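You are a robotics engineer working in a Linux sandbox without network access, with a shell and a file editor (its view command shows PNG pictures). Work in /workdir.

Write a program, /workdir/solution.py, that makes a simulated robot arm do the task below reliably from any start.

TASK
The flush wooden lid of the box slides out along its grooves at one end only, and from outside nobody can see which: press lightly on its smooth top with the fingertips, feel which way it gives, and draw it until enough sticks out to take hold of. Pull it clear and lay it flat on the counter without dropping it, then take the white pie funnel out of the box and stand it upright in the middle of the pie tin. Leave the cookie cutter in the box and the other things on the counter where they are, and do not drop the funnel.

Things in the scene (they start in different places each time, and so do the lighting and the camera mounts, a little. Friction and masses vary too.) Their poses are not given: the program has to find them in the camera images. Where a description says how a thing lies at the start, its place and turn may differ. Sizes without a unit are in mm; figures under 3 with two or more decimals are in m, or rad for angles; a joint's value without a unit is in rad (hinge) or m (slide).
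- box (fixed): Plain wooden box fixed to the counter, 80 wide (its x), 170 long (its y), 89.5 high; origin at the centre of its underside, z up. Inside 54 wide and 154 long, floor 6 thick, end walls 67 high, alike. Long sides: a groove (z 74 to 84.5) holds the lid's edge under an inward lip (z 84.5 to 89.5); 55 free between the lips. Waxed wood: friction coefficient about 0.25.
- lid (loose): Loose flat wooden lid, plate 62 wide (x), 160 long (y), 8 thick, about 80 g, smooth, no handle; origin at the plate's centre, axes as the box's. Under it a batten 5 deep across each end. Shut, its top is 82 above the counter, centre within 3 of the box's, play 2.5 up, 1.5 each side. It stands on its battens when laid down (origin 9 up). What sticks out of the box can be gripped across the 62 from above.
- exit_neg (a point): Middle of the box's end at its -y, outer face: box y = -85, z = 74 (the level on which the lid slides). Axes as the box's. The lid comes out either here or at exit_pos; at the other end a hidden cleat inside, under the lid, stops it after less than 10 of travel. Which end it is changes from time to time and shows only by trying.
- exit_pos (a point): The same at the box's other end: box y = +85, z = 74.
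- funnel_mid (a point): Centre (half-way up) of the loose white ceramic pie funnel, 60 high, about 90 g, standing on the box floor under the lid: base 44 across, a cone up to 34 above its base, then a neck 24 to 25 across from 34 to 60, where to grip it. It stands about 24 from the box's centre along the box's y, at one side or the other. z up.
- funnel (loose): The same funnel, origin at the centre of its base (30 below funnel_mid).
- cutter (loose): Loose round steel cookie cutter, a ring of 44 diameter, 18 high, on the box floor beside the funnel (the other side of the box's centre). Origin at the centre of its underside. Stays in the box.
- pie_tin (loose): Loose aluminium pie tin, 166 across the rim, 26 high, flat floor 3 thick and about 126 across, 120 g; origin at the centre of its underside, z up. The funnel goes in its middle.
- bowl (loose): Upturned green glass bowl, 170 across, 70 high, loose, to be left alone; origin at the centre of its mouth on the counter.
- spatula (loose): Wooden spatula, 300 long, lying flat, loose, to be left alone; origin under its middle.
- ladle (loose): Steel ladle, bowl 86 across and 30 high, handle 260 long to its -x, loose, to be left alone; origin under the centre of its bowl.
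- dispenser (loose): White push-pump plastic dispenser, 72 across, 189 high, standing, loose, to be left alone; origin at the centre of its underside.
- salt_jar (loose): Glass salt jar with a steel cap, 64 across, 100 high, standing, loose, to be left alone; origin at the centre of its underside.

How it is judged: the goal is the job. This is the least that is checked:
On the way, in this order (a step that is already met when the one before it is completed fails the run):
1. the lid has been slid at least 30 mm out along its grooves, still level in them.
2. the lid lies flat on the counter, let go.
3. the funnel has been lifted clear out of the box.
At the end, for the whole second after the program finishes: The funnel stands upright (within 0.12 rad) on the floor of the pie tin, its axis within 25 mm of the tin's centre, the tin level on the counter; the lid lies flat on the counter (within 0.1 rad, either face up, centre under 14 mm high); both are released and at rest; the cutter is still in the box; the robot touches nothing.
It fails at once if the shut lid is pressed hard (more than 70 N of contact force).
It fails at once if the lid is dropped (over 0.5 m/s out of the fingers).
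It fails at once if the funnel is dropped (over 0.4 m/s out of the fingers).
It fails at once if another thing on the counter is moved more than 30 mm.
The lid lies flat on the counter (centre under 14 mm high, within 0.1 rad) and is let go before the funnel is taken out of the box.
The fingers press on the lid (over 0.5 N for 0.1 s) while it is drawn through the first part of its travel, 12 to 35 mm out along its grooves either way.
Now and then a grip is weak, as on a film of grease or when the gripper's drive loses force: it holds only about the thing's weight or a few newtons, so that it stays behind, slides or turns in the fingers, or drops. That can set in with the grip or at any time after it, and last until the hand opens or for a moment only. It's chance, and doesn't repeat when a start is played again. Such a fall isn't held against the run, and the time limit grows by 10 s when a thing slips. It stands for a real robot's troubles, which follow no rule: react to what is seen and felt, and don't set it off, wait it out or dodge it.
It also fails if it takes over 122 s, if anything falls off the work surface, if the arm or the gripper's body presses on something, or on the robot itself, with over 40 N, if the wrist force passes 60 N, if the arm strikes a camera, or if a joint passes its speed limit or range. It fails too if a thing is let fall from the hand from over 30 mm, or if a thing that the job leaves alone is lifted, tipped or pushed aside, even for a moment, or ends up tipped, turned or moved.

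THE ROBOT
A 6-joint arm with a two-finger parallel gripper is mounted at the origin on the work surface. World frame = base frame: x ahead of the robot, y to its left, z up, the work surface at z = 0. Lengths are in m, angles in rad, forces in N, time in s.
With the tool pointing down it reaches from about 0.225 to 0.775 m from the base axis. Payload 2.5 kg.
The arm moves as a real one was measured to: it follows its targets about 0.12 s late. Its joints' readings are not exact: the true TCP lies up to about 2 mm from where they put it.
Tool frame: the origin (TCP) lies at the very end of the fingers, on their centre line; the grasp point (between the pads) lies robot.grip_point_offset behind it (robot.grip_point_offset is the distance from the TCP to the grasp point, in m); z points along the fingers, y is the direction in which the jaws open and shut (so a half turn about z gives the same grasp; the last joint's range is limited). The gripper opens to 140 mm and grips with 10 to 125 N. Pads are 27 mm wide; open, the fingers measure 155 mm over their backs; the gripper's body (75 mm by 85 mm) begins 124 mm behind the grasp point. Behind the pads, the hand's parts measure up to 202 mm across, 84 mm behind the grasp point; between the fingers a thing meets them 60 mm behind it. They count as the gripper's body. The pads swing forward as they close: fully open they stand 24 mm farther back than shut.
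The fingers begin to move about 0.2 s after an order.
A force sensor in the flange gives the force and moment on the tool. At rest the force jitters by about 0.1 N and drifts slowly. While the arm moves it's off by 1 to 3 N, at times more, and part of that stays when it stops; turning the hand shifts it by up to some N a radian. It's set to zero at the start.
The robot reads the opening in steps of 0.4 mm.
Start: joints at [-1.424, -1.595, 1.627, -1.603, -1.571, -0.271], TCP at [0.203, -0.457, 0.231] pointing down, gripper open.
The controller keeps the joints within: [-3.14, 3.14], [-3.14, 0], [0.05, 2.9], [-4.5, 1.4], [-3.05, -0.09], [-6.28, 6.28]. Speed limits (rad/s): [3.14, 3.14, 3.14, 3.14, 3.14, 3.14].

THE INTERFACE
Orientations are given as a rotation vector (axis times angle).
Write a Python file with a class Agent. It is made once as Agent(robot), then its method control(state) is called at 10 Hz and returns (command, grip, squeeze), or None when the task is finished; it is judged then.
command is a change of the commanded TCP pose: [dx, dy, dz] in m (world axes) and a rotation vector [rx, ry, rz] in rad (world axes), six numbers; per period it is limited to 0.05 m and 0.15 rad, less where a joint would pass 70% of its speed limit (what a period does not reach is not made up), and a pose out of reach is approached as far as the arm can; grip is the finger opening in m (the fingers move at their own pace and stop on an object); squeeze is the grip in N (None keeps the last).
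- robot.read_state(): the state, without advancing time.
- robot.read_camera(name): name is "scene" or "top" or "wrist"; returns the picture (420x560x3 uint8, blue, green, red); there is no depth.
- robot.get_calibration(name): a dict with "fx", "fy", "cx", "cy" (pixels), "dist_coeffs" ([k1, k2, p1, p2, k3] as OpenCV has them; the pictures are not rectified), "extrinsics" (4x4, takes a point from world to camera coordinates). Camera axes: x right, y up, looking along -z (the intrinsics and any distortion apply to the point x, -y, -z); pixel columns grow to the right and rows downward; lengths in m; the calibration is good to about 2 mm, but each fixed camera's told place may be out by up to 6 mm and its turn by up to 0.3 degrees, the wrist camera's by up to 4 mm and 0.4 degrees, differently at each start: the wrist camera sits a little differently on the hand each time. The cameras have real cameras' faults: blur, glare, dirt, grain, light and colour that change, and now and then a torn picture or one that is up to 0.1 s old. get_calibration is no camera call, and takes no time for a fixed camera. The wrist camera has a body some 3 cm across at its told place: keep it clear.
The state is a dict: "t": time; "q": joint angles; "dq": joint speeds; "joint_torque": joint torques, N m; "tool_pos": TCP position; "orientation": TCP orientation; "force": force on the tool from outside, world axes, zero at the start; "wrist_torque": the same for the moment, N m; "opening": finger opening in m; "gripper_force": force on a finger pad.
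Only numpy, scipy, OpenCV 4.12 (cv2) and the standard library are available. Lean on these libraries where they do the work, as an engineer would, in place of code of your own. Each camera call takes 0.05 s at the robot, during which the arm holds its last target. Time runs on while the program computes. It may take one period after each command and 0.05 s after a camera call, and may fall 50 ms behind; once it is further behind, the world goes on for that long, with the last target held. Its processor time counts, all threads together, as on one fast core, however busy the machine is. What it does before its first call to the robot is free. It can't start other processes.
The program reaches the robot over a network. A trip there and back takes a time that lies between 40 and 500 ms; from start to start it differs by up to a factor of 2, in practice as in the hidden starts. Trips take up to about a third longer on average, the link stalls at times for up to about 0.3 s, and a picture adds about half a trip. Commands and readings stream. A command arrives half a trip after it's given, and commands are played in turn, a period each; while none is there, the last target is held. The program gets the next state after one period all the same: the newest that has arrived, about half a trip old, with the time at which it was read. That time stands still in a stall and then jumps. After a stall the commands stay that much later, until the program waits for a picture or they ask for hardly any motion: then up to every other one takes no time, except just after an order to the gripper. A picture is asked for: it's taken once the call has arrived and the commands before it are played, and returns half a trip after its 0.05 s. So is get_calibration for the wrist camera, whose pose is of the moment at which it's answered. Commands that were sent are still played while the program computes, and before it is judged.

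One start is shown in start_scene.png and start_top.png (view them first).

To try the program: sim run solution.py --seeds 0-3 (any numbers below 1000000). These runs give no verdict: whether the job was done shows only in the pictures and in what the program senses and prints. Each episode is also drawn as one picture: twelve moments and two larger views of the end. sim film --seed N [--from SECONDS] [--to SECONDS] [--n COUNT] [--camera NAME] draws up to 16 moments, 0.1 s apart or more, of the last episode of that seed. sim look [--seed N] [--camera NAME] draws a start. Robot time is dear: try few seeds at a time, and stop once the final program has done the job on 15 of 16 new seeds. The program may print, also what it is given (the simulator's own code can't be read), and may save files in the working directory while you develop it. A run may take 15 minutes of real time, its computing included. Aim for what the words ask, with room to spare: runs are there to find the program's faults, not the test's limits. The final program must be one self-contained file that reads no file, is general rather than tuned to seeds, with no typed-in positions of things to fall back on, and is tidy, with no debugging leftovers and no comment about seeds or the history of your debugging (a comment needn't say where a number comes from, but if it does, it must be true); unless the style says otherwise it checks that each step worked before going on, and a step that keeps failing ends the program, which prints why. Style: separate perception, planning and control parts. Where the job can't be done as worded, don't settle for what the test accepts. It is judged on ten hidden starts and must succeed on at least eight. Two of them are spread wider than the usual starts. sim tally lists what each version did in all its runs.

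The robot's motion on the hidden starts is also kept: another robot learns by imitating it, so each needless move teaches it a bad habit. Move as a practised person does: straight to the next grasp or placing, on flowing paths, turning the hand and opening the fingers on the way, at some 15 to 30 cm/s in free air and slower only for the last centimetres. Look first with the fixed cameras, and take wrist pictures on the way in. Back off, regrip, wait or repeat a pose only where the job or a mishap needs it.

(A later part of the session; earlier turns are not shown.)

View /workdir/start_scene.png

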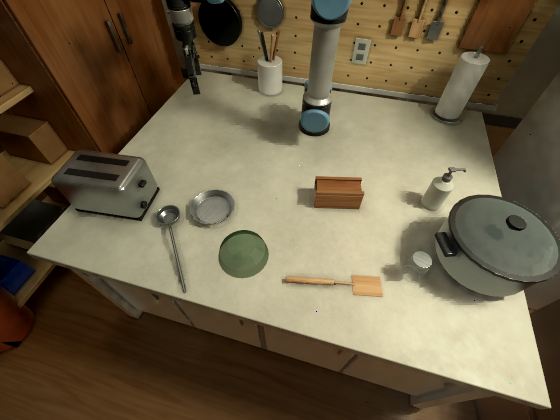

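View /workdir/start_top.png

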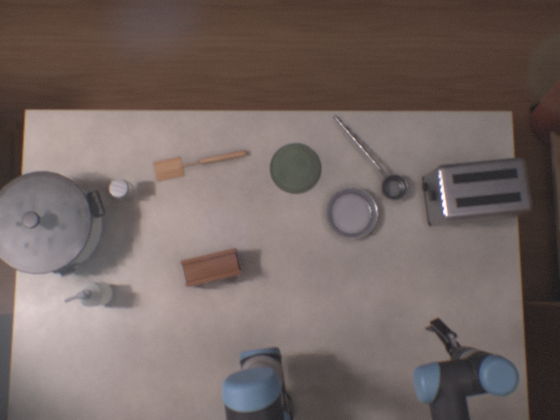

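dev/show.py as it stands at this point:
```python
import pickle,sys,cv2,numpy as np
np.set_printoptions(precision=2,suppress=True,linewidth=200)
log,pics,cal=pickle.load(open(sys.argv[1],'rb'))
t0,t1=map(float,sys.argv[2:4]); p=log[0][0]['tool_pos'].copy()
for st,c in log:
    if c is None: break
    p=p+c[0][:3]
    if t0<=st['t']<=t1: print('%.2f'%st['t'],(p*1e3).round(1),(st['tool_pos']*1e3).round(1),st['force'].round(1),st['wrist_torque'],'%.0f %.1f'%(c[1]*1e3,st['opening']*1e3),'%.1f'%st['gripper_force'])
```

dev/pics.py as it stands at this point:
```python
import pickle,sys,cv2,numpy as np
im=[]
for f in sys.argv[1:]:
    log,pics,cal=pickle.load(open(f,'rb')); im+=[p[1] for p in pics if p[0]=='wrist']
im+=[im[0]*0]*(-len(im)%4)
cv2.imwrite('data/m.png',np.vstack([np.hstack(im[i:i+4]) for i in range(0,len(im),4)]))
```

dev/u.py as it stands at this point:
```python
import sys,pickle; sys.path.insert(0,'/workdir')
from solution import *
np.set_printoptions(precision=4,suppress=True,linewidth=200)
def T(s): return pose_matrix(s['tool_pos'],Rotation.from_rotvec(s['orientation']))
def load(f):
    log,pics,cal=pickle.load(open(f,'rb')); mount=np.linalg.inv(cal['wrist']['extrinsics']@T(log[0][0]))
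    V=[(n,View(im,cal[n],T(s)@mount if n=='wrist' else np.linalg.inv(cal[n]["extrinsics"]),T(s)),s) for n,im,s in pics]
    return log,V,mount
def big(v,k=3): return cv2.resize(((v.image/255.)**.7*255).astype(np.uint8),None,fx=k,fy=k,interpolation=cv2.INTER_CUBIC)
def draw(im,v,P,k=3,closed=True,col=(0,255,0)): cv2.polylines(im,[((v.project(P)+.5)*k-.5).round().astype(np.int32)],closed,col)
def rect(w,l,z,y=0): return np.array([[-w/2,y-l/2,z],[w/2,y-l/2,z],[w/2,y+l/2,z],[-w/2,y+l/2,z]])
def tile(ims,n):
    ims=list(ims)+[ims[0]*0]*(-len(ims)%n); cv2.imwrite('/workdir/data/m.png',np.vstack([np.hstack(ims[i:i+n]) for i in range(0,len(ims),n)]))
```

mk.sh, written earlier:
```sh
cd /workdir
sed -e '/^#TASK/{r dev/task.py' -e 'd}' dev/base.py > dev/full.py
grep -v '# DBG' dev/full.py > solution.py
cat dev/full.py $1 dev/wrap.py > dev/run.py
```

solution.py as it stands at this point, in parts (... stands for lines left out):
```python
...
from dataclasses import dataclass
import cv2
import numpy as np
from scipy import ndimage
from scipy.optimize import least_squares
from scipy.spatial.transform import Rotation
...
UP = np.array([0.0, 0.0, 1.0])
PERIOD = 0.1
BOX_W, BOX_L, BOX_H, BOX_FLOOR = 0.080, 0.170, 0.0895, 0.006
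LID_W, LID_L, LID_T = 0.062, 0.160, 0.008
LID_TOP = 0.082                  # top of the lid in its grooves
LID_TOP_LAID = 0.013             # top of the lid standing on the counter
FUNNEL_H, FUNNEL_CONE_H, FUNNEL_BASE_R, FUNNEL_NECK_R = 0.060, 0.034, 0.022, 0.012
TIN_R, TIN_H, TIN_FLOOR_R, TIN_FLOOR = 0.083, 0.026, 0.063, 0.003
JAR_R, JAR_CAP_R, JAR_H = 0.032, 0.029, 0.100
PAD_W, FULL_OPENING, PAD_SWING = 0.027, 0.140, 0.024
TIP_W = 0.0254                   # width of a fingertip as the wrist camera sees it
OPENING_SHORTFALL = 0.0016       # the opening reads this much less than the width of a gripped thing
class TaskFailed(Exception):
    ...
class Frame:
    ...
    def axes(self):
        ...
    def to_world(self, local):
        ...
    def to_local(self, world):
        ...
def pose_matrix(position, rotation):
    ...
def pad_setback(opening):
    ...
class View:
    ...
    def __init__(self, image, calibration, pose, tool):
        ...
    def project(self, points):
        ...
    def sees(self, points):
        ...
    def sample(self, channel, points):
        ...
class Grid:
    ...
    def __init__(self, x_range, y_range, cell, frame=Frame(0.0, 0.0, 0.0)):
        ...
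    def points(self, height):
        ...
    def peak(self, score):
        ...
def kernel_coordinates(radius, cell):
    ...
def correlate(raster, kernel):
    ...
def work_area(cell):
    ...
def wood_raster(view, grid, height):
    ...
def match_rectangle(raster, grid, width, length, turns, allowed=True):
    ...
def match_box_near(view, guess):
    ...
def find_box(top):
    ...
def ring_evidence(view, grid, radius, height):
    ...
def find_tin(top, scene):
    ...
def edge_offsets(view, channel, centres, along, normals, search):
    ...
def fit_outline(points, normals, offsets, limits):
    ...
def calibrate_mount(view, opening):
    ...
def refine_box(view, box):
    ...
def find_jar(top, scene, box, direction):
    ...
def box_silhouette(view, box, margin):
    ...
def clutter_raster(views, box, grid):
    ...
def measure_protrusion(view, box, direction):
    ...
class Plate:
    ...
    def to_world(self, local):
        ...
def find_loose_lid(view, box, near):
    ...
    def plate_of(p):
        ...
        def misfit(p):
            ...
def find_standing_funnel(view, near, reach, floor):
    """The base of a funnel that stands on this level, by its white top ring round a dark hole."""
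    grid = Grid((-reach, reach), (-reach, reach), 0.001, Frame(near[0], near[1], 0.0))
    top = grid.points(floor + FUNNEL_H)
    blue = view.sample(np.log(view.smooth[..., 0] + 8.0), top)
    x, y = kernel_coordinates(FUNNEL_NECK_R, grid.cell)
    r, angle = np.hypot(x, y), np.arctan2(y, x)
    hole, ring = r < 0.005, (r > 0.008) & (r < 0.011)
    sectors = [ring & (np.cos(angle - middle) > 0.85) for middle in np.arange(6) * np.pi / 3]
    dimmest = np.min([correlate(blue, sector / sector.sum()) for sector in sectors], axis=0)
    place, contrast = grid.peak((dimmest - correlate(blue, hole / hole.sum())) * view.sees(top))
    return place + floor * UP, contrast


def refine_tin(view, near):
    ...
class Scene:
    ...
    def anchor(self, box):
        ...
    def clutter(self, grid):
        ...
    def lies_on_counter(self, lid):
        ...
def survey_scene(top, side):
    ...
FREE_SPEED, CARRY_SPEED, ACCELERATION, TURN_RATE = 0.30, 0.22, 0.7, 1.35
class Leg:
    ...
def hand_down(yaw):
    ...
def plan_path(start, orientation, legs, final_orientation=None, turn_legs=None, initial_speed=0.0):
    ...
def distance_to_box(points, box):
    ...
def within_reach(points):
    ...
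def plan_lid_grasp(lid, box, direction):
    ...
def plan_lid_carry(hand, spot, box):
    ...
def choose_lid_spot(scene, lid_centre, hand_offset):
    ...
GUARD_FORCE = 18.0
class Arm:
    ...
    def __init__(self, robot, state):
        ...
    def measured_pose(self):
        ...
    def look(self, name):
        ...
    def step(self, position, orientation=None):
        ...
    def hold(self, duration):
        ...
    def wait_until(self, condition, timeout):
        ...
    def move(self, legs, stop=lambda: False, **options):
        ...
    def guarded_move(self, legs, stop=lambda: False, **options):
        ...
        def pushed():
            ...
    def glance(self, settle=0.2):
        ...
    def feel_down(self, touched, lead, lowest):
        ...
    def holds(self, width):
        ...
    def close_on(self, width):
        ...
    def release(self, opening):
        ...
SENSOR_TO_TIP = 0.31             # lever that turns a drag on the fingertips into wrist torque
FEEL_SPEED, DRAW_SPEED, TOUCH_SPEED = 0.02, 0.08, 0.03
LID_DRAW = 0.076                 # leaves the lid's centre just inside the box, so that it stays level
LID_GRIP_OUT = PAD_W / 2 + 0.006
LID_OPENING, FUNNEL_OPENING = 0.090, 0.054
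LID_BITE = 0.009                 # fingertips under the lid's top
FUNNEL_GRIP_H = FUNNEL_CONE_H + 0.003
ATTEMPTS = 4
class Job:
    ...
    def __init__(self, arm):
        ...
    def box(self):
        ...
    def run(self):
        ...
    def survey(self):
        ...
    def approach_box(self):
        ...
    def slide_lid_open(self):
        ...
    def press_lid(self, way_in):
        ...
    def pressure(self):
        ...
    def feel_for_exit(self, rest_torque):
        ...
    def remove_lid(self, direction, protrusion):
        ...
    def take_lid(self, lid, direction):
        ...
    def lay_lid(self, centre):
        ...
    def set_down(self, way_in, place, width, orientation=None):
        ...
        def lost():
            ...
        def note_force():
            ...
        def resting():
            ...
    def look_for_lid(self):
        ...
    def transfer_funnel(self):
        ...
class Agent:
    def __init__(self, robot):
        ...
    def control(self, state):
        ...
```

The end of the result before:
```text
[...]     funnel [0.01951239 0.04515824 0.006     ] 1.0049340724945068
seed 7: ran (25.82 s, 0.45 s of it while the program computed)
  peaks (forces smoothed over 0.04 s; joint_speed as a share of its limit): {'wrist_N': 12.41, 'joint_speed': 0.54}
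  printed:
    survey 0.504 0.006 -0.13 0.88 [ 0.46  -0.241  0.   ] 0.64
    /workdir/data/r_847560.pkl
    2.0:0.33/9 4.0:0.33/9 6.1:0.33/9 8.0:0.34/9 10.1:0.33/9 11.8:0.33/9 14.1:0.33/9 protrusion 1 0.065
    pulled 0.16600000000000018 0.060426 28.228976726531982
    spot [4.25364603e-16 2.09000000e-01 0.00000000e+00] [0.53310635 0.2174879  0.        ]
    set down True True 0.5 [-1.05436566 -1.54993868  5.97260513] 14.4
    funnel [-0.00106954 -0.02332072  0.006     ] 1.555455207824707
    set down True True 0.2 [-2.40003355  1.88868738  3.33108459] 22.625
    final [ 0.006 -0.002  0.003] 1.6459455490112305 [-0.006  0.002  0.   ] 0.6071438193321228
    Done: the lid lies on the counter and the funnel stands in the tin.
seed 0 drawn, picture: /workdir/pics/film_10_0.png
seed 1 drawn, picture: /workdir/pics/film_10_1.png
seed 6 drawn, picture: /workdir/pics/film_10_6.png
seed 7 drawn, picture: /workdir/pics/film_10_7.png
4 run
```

```bash
cd /workdir; python3 dev/show.py data/r_079968.pkl 17.5 20; python3 dev/pics.py data/r_079968.pkl data/r_710957.pkl; sim film --seed 0 --from 18 --to 19.5 --n 12 --camera wrist
```

View /workdir/data/m.png

View /workdir/pics/film_10_6.png

```text
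17.60 [516.1 -10.4  43.3] [516.  -10.5  84.5] [-4.9 -0.6 -1.1] [-0.02  0.16  0.03] 54 54.1 0.0
17.70 [516.1 -10.4  43.3] [516.2 -10.4  73.2] [-5.4 -0.6  0.2] [-0.01  0.16  0.04] 2 54.1 0.0
17.80 [516.1 -10.4  43.3] [516.2 -10.4  61.9] [-4.5 -1.   0.5] [-0.02  0.17  0.03] 2 54.1 0.0
17.90 [516.1 -10.4  43.3] [516.1 -10.3  51.9] [-4.4 -0.4 -1. ] [-0.02  0.15  0.03] 2 54.1 0.0
18.00 [516.1 -10.4  43.3] [516.  -10.3  45.8] [-4.8 -0.6 -0.2] [-0.02  0.15  0.03] 2 54.1 0.0
18.10 [516.1 -10.4  43.3] [516.  -10.3  43.7] [-4.5 -1.1  0.2] [-0.01  0.15  0.03] 2 54.1 0.0
18.20 [516.1 -10.4  43.3] [516.1 -10.3  43.3] [-4.5 -0.9 -0.1] [-0.02  0.14  0.03] 2 42.1 0.0
18.30 [516.1 -10.4  46.8] [516.3 -10.4  43.5] [-3.7 -0.8  0.5] [0.04 0.11 0.03] 2 22.8 25.9
18.39 [516.1 -10.4  57. ] [516.3 -10.4  43.5] [-4.2 -1.5  2.2] [-0.04  0.12  0.03] 2 22.8 26.1
18.50 [516.1 -10.4  73.5] [516.3 -10.4  43.4] [-4.2 -1.6  2.2] [-0.03  0.09  0.04] 2 22.8 26.1
18.59 [516.1 -10.4  91.2] [516.1 -10.4  43.3] [-4.3 -1.1 -0. ] [-0.03  0.13  0.03] 2 24.2 2.5
18.68 [516.1 -10.4 109. ] [516.  -10.3  44.7] [-4.9 -0.7 -0.4] [-0.02  0.16  0.04] 2 24.2 1.9
18.80 [516.1 -10.4 126.8] [515.9 -10.3  51.4] [-4.9 -0.4 -1.2] [-0.02  0.16  0.04] 2 24.2 0.8
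18.89 [516.1 -10.6 144.5] [516.  -10.3  62.5] [-3.9 -1.1 -0.8] [-0.04  0.14  0.03] 2 23.5 1.9
19.00 [516.1 -10.6 144.5] [516.2 -10.4  80. ] [-5.1 -2.1 -0.7] [-0.04  0.17  0.03] 90 2.2 0.0
19.10 [516.1 -10.6 144.5] [516.3 -10.4  97.6] [-5.  -0.8 -0.1] [0.   0.17 0.04] 90 1.9 0.0
19.20 [516.1 -10.6 144.5] [516.4 -10.5 115.3] [-5.1 -1.   0.5] [-0.01  0.15  0.04] 90 1.9 0.0
19.28 [516.1 -10.6 141.3] [516.4 -10.6 130.1] [-5.8 -1.  -0.7] [-0.03  0.19  0.03] 90 1.9 0.0
19.39 [516.1 -10.6 133.2] [516.6 -10.7 141.9] [-4.7 -1.   0.4] [-0.03  0.16  0.03] 90 1.9 0.0
19.50 [516.1 -10.6 130. ] [516.2 -10.6 144.1] [-4.5 -0.8 -0.2] [-0.03  0.15  0.03] 90 10.1 0.0
19.60 [516.1 -10.6 130. ] [516.2 -10.6 144.4] [-4.  -0.6  0.1] [-0.01  0.14  0.03] 90 34.7 0.0
19.69 [516.1 -10.6 130. ] [516.2 -10.6 143.3] [-4.4 -1.1  0.5] [-0.02  0.15  0.03] 90 57.8 0.0
picture: /workdir/pics/part_1_0.png
```

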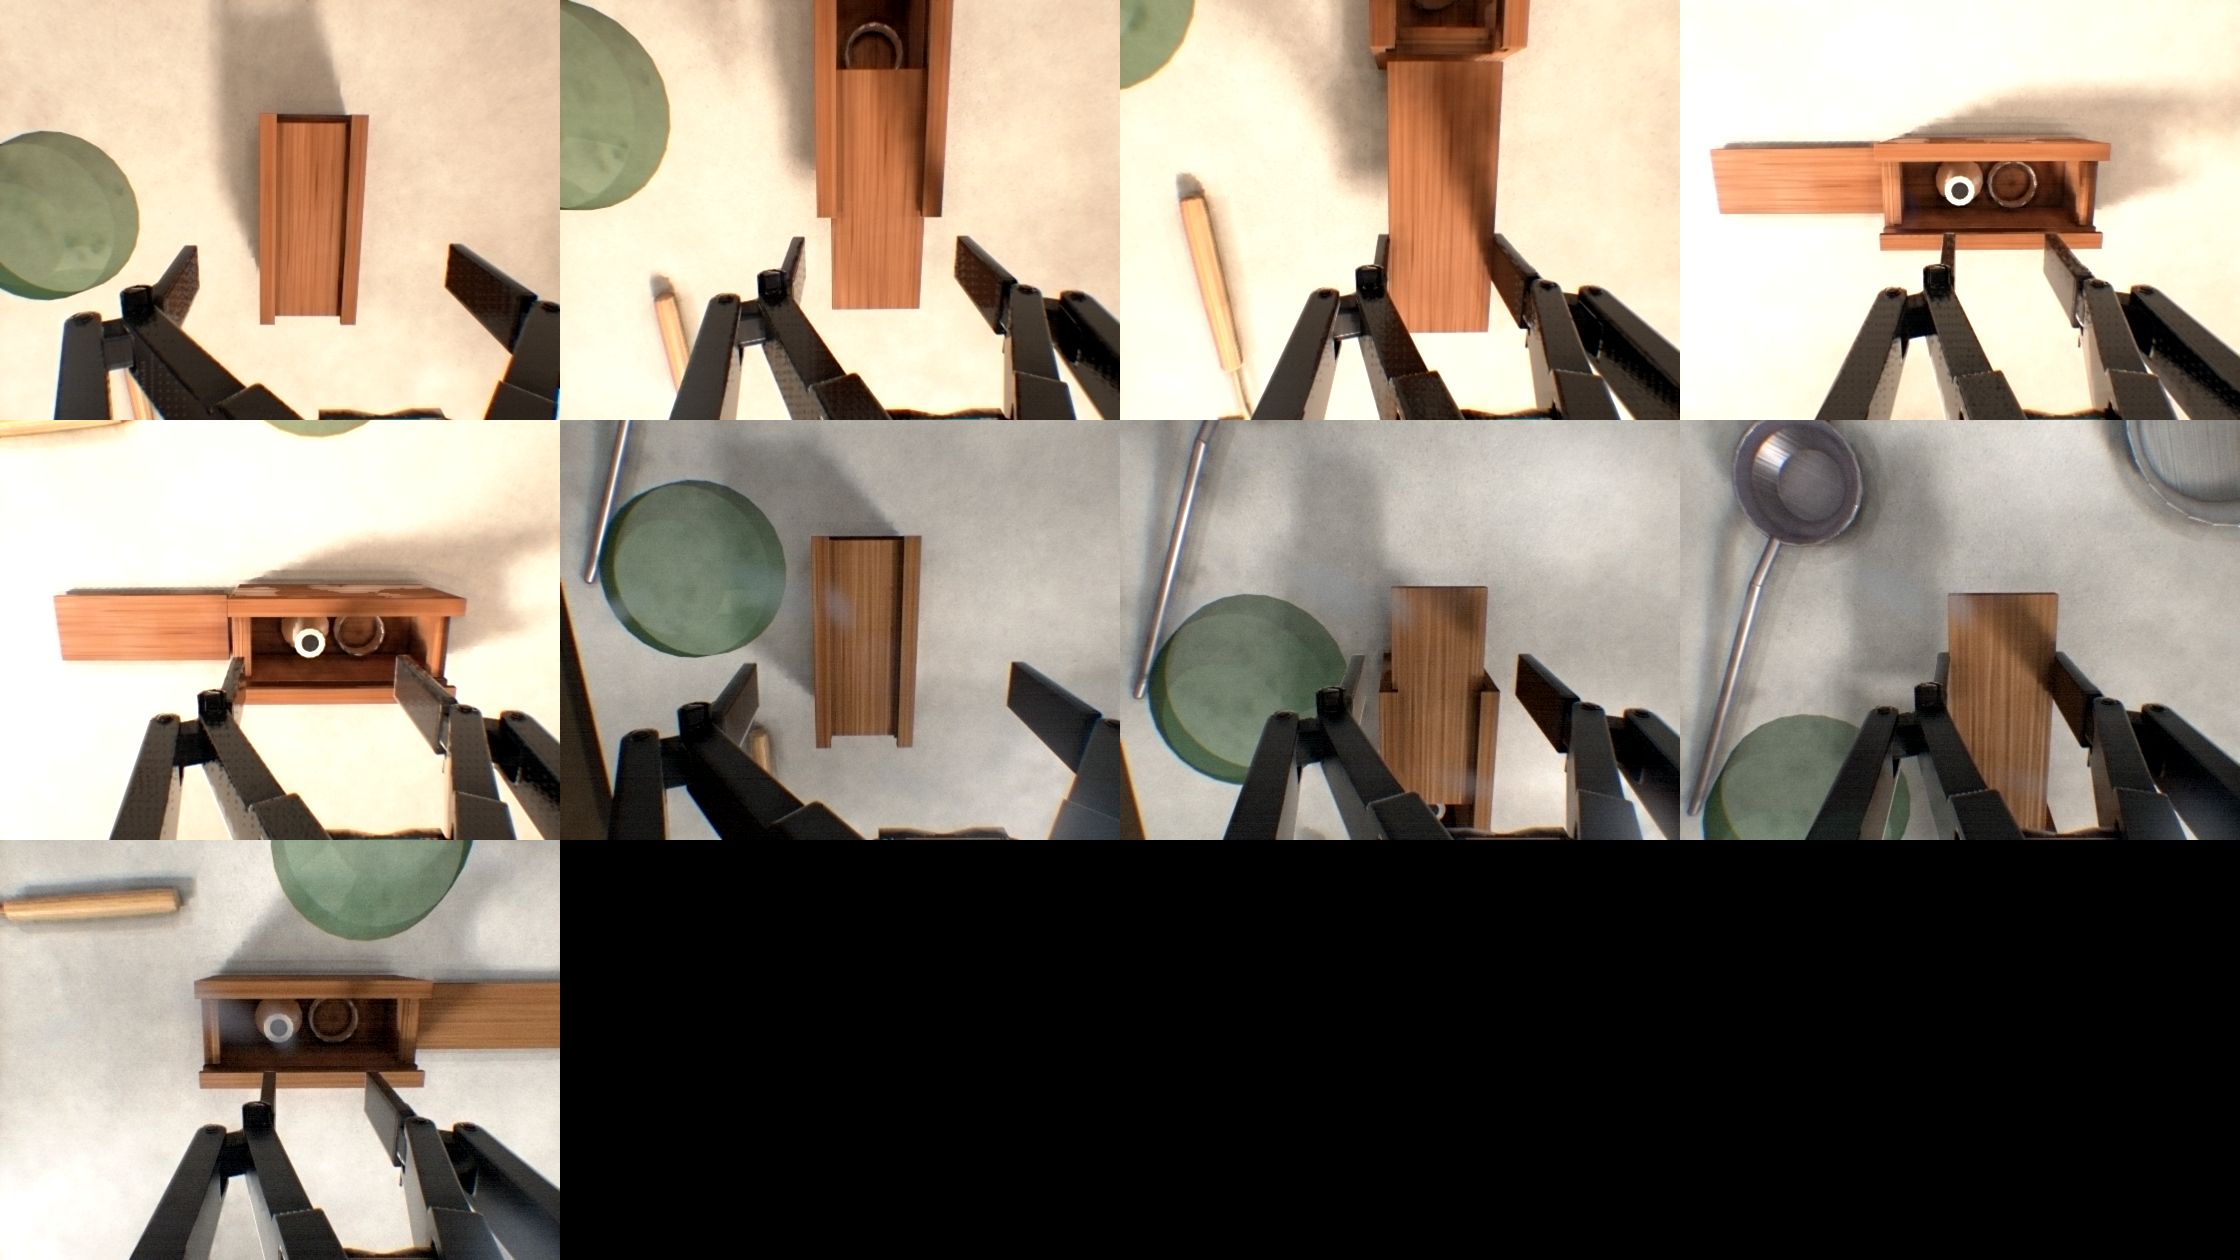

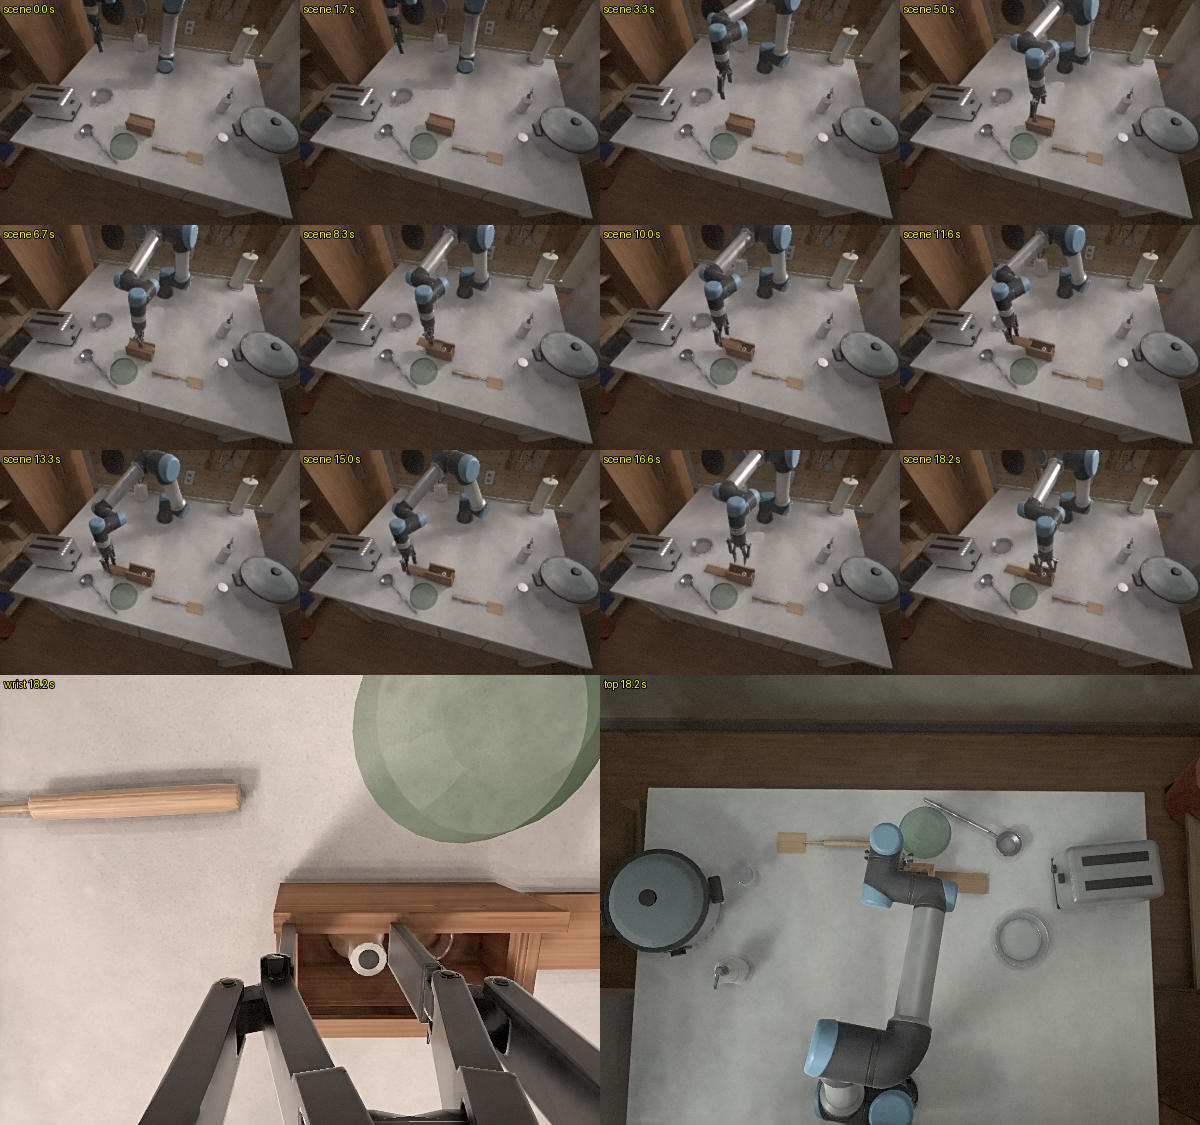

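```bash
cd /workdir; python3 - <<'E'
s=open('dev/base.py').read()
s=s.replace("blue = view.sample(np.log(view.smooth[..., 0] + 8.0), top)","blue = view.sample(view.smooth[..., 0], top) / np.percentile(view.smooth[..., 0], 70)")
open('dev/base.py','w').write(s)
E
sh dev/mk.sh
cat > dev/g6.py <<'E'
from u import *
for f in sys.argv[1:]:
    log,V,m0=load(f); top=V[0][1]; sc=survey_scene(top,V[1][1]); _,v,s=V[2]
    m=calibrate_mount(v,s['opening']); print((m-m0)[:3,3])
    for n,w,_ in V:
        if n=='wrist': w.pose=w.tool@m
    b0=sc.box; b=refine_box(v,sc.box); sc.anchor(b)
    p,c=find_standing_funnel(V[5][1],b.to_world([0,0,0]),.06,BOX_FLOOR); print(f,b.to_local(p),c, 'boxshift',round(b.x-b0.x,4),round(b.y-b0.y,4))
    w=[x[1] for x in V if x[0]=='wrist'][-1]; t,c=refine_tin(w,sc.tin); print(' tin',sc.tin-t,refine_tin(top,sc.tin)[0]-t,c,find_standing_funnel(w,t,.08,.003))
E
python3 dev/g6.py data/r_*.pkl
cat > dev/lay.py <<'E'
_sd=Job.set_down
def _set_down(self,way,place,width,orientation=None):
    if width>0.04 or getattr(self,'did',0): return (yield from _sd(self,way,place,width,orientation))
    self.did=1; a=self.arm
    k=int(abs(self.box.x)*1e5)%2
    spot=self.scene.tin.copy() if k else np.array([0.36,-0.16,0])
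    R=Rotation.from_rotvec(a.orientation.apply([0,1,0])*1.0)*a.orientation
    if R.apply([0,0,1])[0]<0: R=Rotation.from_rotvec(a.orientation.apply([0,1,0])*-1.0)*a.orientation
    if not k: R=Rotation.from_rotvec(UP*1.3)*R
    yield from a.move([way[0],Leg(spot+UP*.17,.2)])
    yield from a.move([Leg(spot+UP*.06,.1),Leg(spot+UP*(.040+.003*k),.03)],final_orientation=R,turn_legs=1)
    yield from a.hold(.5); yield from a.release(.08); yield from a.hold(1)
    yield from a.move([Leg(a.position+UP*.15,.2)])
    for yaw,z in ((0,.17),(1.57,.17),(1.57,.1)):
        R=hand_down(yaw); a.grip=.14
        yield from a.move([Leg(spot+UP*z-R.apply([.04,-.02,0]),.2)],final_orientation=R); yield from a.glance(.3)
    raise TaskFailed('dev')
Job.set_down=_set_down
E
sh dev/mk.sh dev/lay.py; sim run dev/run.py --seeds 8-11
```

```text
[ 0.0023 -0.0001  0.0013]
data/r_079968.pkl [-0.0007  0.0245  0.006 ] 0.742592453956604 boxshift 0.0012 0.0002
 tin [ 0.032 -0.062  0.   ] [ 0.024 -0.046  0.   ] 0.08518589287996292 (array([ 0.3552, -0.4598,  0.003 ]), 0.0)
[ 0.0031 -0.0003 -0.0001]
data/r_305819.pkl [-0.0011  0.0263  0.006 ] 0.8411563634872437 boxshift -0.0013 0.0001
 tin [0.006 0.012 0.   ] [0.004 0.004 0.   ] 0.6115979552268982 (array([ 0.5027, -0.3989,  0.003 ]), 0.8681780099868774)
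[0.0018 0.0033 0.0007]
data/r_357540.pkl [-0.0017 -0.0253  0.006 ] 0.27643337845802307 boxshift 0.0086 -0.0104
 tin [0.01  0.004 0.   ] [-0.008  0.     0.   ] 0.6896891593933105 (array([ 0.5946, -0.2634,  0.003 ]), 1.0247026681900024)
[-0.      0.0008  0.0021]
data/r_403717.pkl [0.0002 0.026  0.006 ] 0.9502414464950562 boxshift 0.0023 0.0092
 tin [0.004 0.002 0.   ] [0.004 0.    0.   ] 0.5857633352279663 (array([ 0.6703, -0.2318,  0.003 ]), 0.9416041970252991)
[ 0.0006 -0.0004  0.0028]
data/r_710957.pkl [0.0196 0.0442 0.006 ] 0.1521485149860382 boxshift 0.0058 0.0037
 tin [-0.022 -0.066  0.   ] [-0.032 -0.072  0.   ] 0.18313053250312805 (array([ 0.5298, -0.2423,  0.003 ]), 0.006983637809753418)
[0.0004 0.0017 0.0015]
data/r_847560.pkl [-0.0011 -0.0233  0.006 ] 0.7328157424926758 boxshift 0.003 0.0044
 tin [ 0.006 -0.002  0.   ] [ 0.006 -0.002  0.   ] 0.6071438193321228 (array([ 0.463 , -0.2366,  0.003 ]), 0.8407873511314392)
seed 8: ran (36.78 s, 0.27 s of it while the program computed)
  peaks (forces smoothed over 0.04 s; joint_speed as a share of its limit): {'wrist_N': 10.59, 'joint_speed': 0.59}
  printed:
    survey 0.578 0.034 0.13 0.88 [ 0.382 -0.343  0.   ] 0.53
    /workdir/data/r_652204.pkl
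    2.9:0.26/8 4.7:0.27/8 6.7:0.26/8 8.6:0.26/8 10.7:0.26/8 12.8:0.26/8 protrusion 1 0.0655
    pulled 0.16600000000000018 0.060426 28.309787213802338
    spot [4.30371004e-16 2.09000000e-01 0.00000000e+00] [0.54762917 0.24541058 0.        ]
    set down True True 0.3 [-1.37241569  1.14510132  3.03357565] 15.4417
    funnel [0.0015364  0.02303561 0.006     ] 0.8561630249023438
    Stopped: dev
seed 9: ran (35.78 s, 0.26 s of it while the program computed)
  peaks (forces smoothed over 0.04 s; joint_speed as a share of its limit): {'wrist_N': 9.64, 'joint_speed': 0.53}
  printed:
    survey 0.61 0.122 0.13 0.78 [ 0.484 -0.253  0.   ] 0.67
    /workdir/data/r_742616.pkl
    2.0:0.31/7 4.1:0.31/7 5.9:0.31/7 8.0:0.31/7 9.8:0.31/7 12.0:0.30/7 14.0:0.30/7 protrusion 1 0.0655
    pulled 0.16700000000000018 0.060426 28.248742818832397
    spot [-0.05   0.208  0.   ] [0.52537081 0.32215222 0.        ]
    set down True True 0.3 [-1.18726262 -1.14989637  2.5109216 ] 15.2417
    funnel [-0.00129979 -0.02305017  0.006     ] 0.9350860714912415
    Stopped: dev
seed 10: ran (9.37 s, 0.35 s of it while the program computed)
  peaks (forces smoothed over 0.04 s; joint_speed as a share of its limit): {'wrist_N': 1.18, 'joint_speed': 0.3}
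  printed:
    survey 0.672 0.02 -0.17 0.79 [ 0.454 -0.424  0.   ] 0.64
    /workdir/data/r_096830.pkl
    Stopped: the wrist camera does not show the box's outline
seed 11: ran (33.99 s, 0.29 s of it while the program computed)
  peaks (forces smoothed over 0.04 s; joint_speed as a share of its limit): {'wrist_N': 14.12, 'joint_speed': 0.54}
  printed:
    survey 0.462 0.019 -0.24 0.83 [ 0.406 -0.469  0.   ] 0.62
    /workdir/data/r_995731.pkl
    1.2:0.33/10 3.0:0.33/10 5.0:0.33/10 6.8:0.34/10 9.0:0.33/10 10.8:0.33/10 13.0:0.33/10 protrusion 1 0.067
    pulled 0.16600000000000018 0.060426 28.08353751897812
    spot [3.79826193e-16 2.07000000e-01 0.00000000e+00] [0.51913536 0.22449229 0.        ]
    set down True True 0.5 [-2.52154391 -0.15272566  6.70127499] 13.6667
    funnel [ 0.00173815 -0.02525824  0.006     ] 0.6215011477470398
    Stopped: dev
seed 8 drawn, picture: /workdir/pics/film_14_8.png
seed 9 drawn, picture: /workdir/pics/film_14_9.png
seed 10 drawn, picture: /workdir/pics/film_14_10.png
seed 11 drawn, picture: /workdir/pics/film_14_11.png
4 run
```

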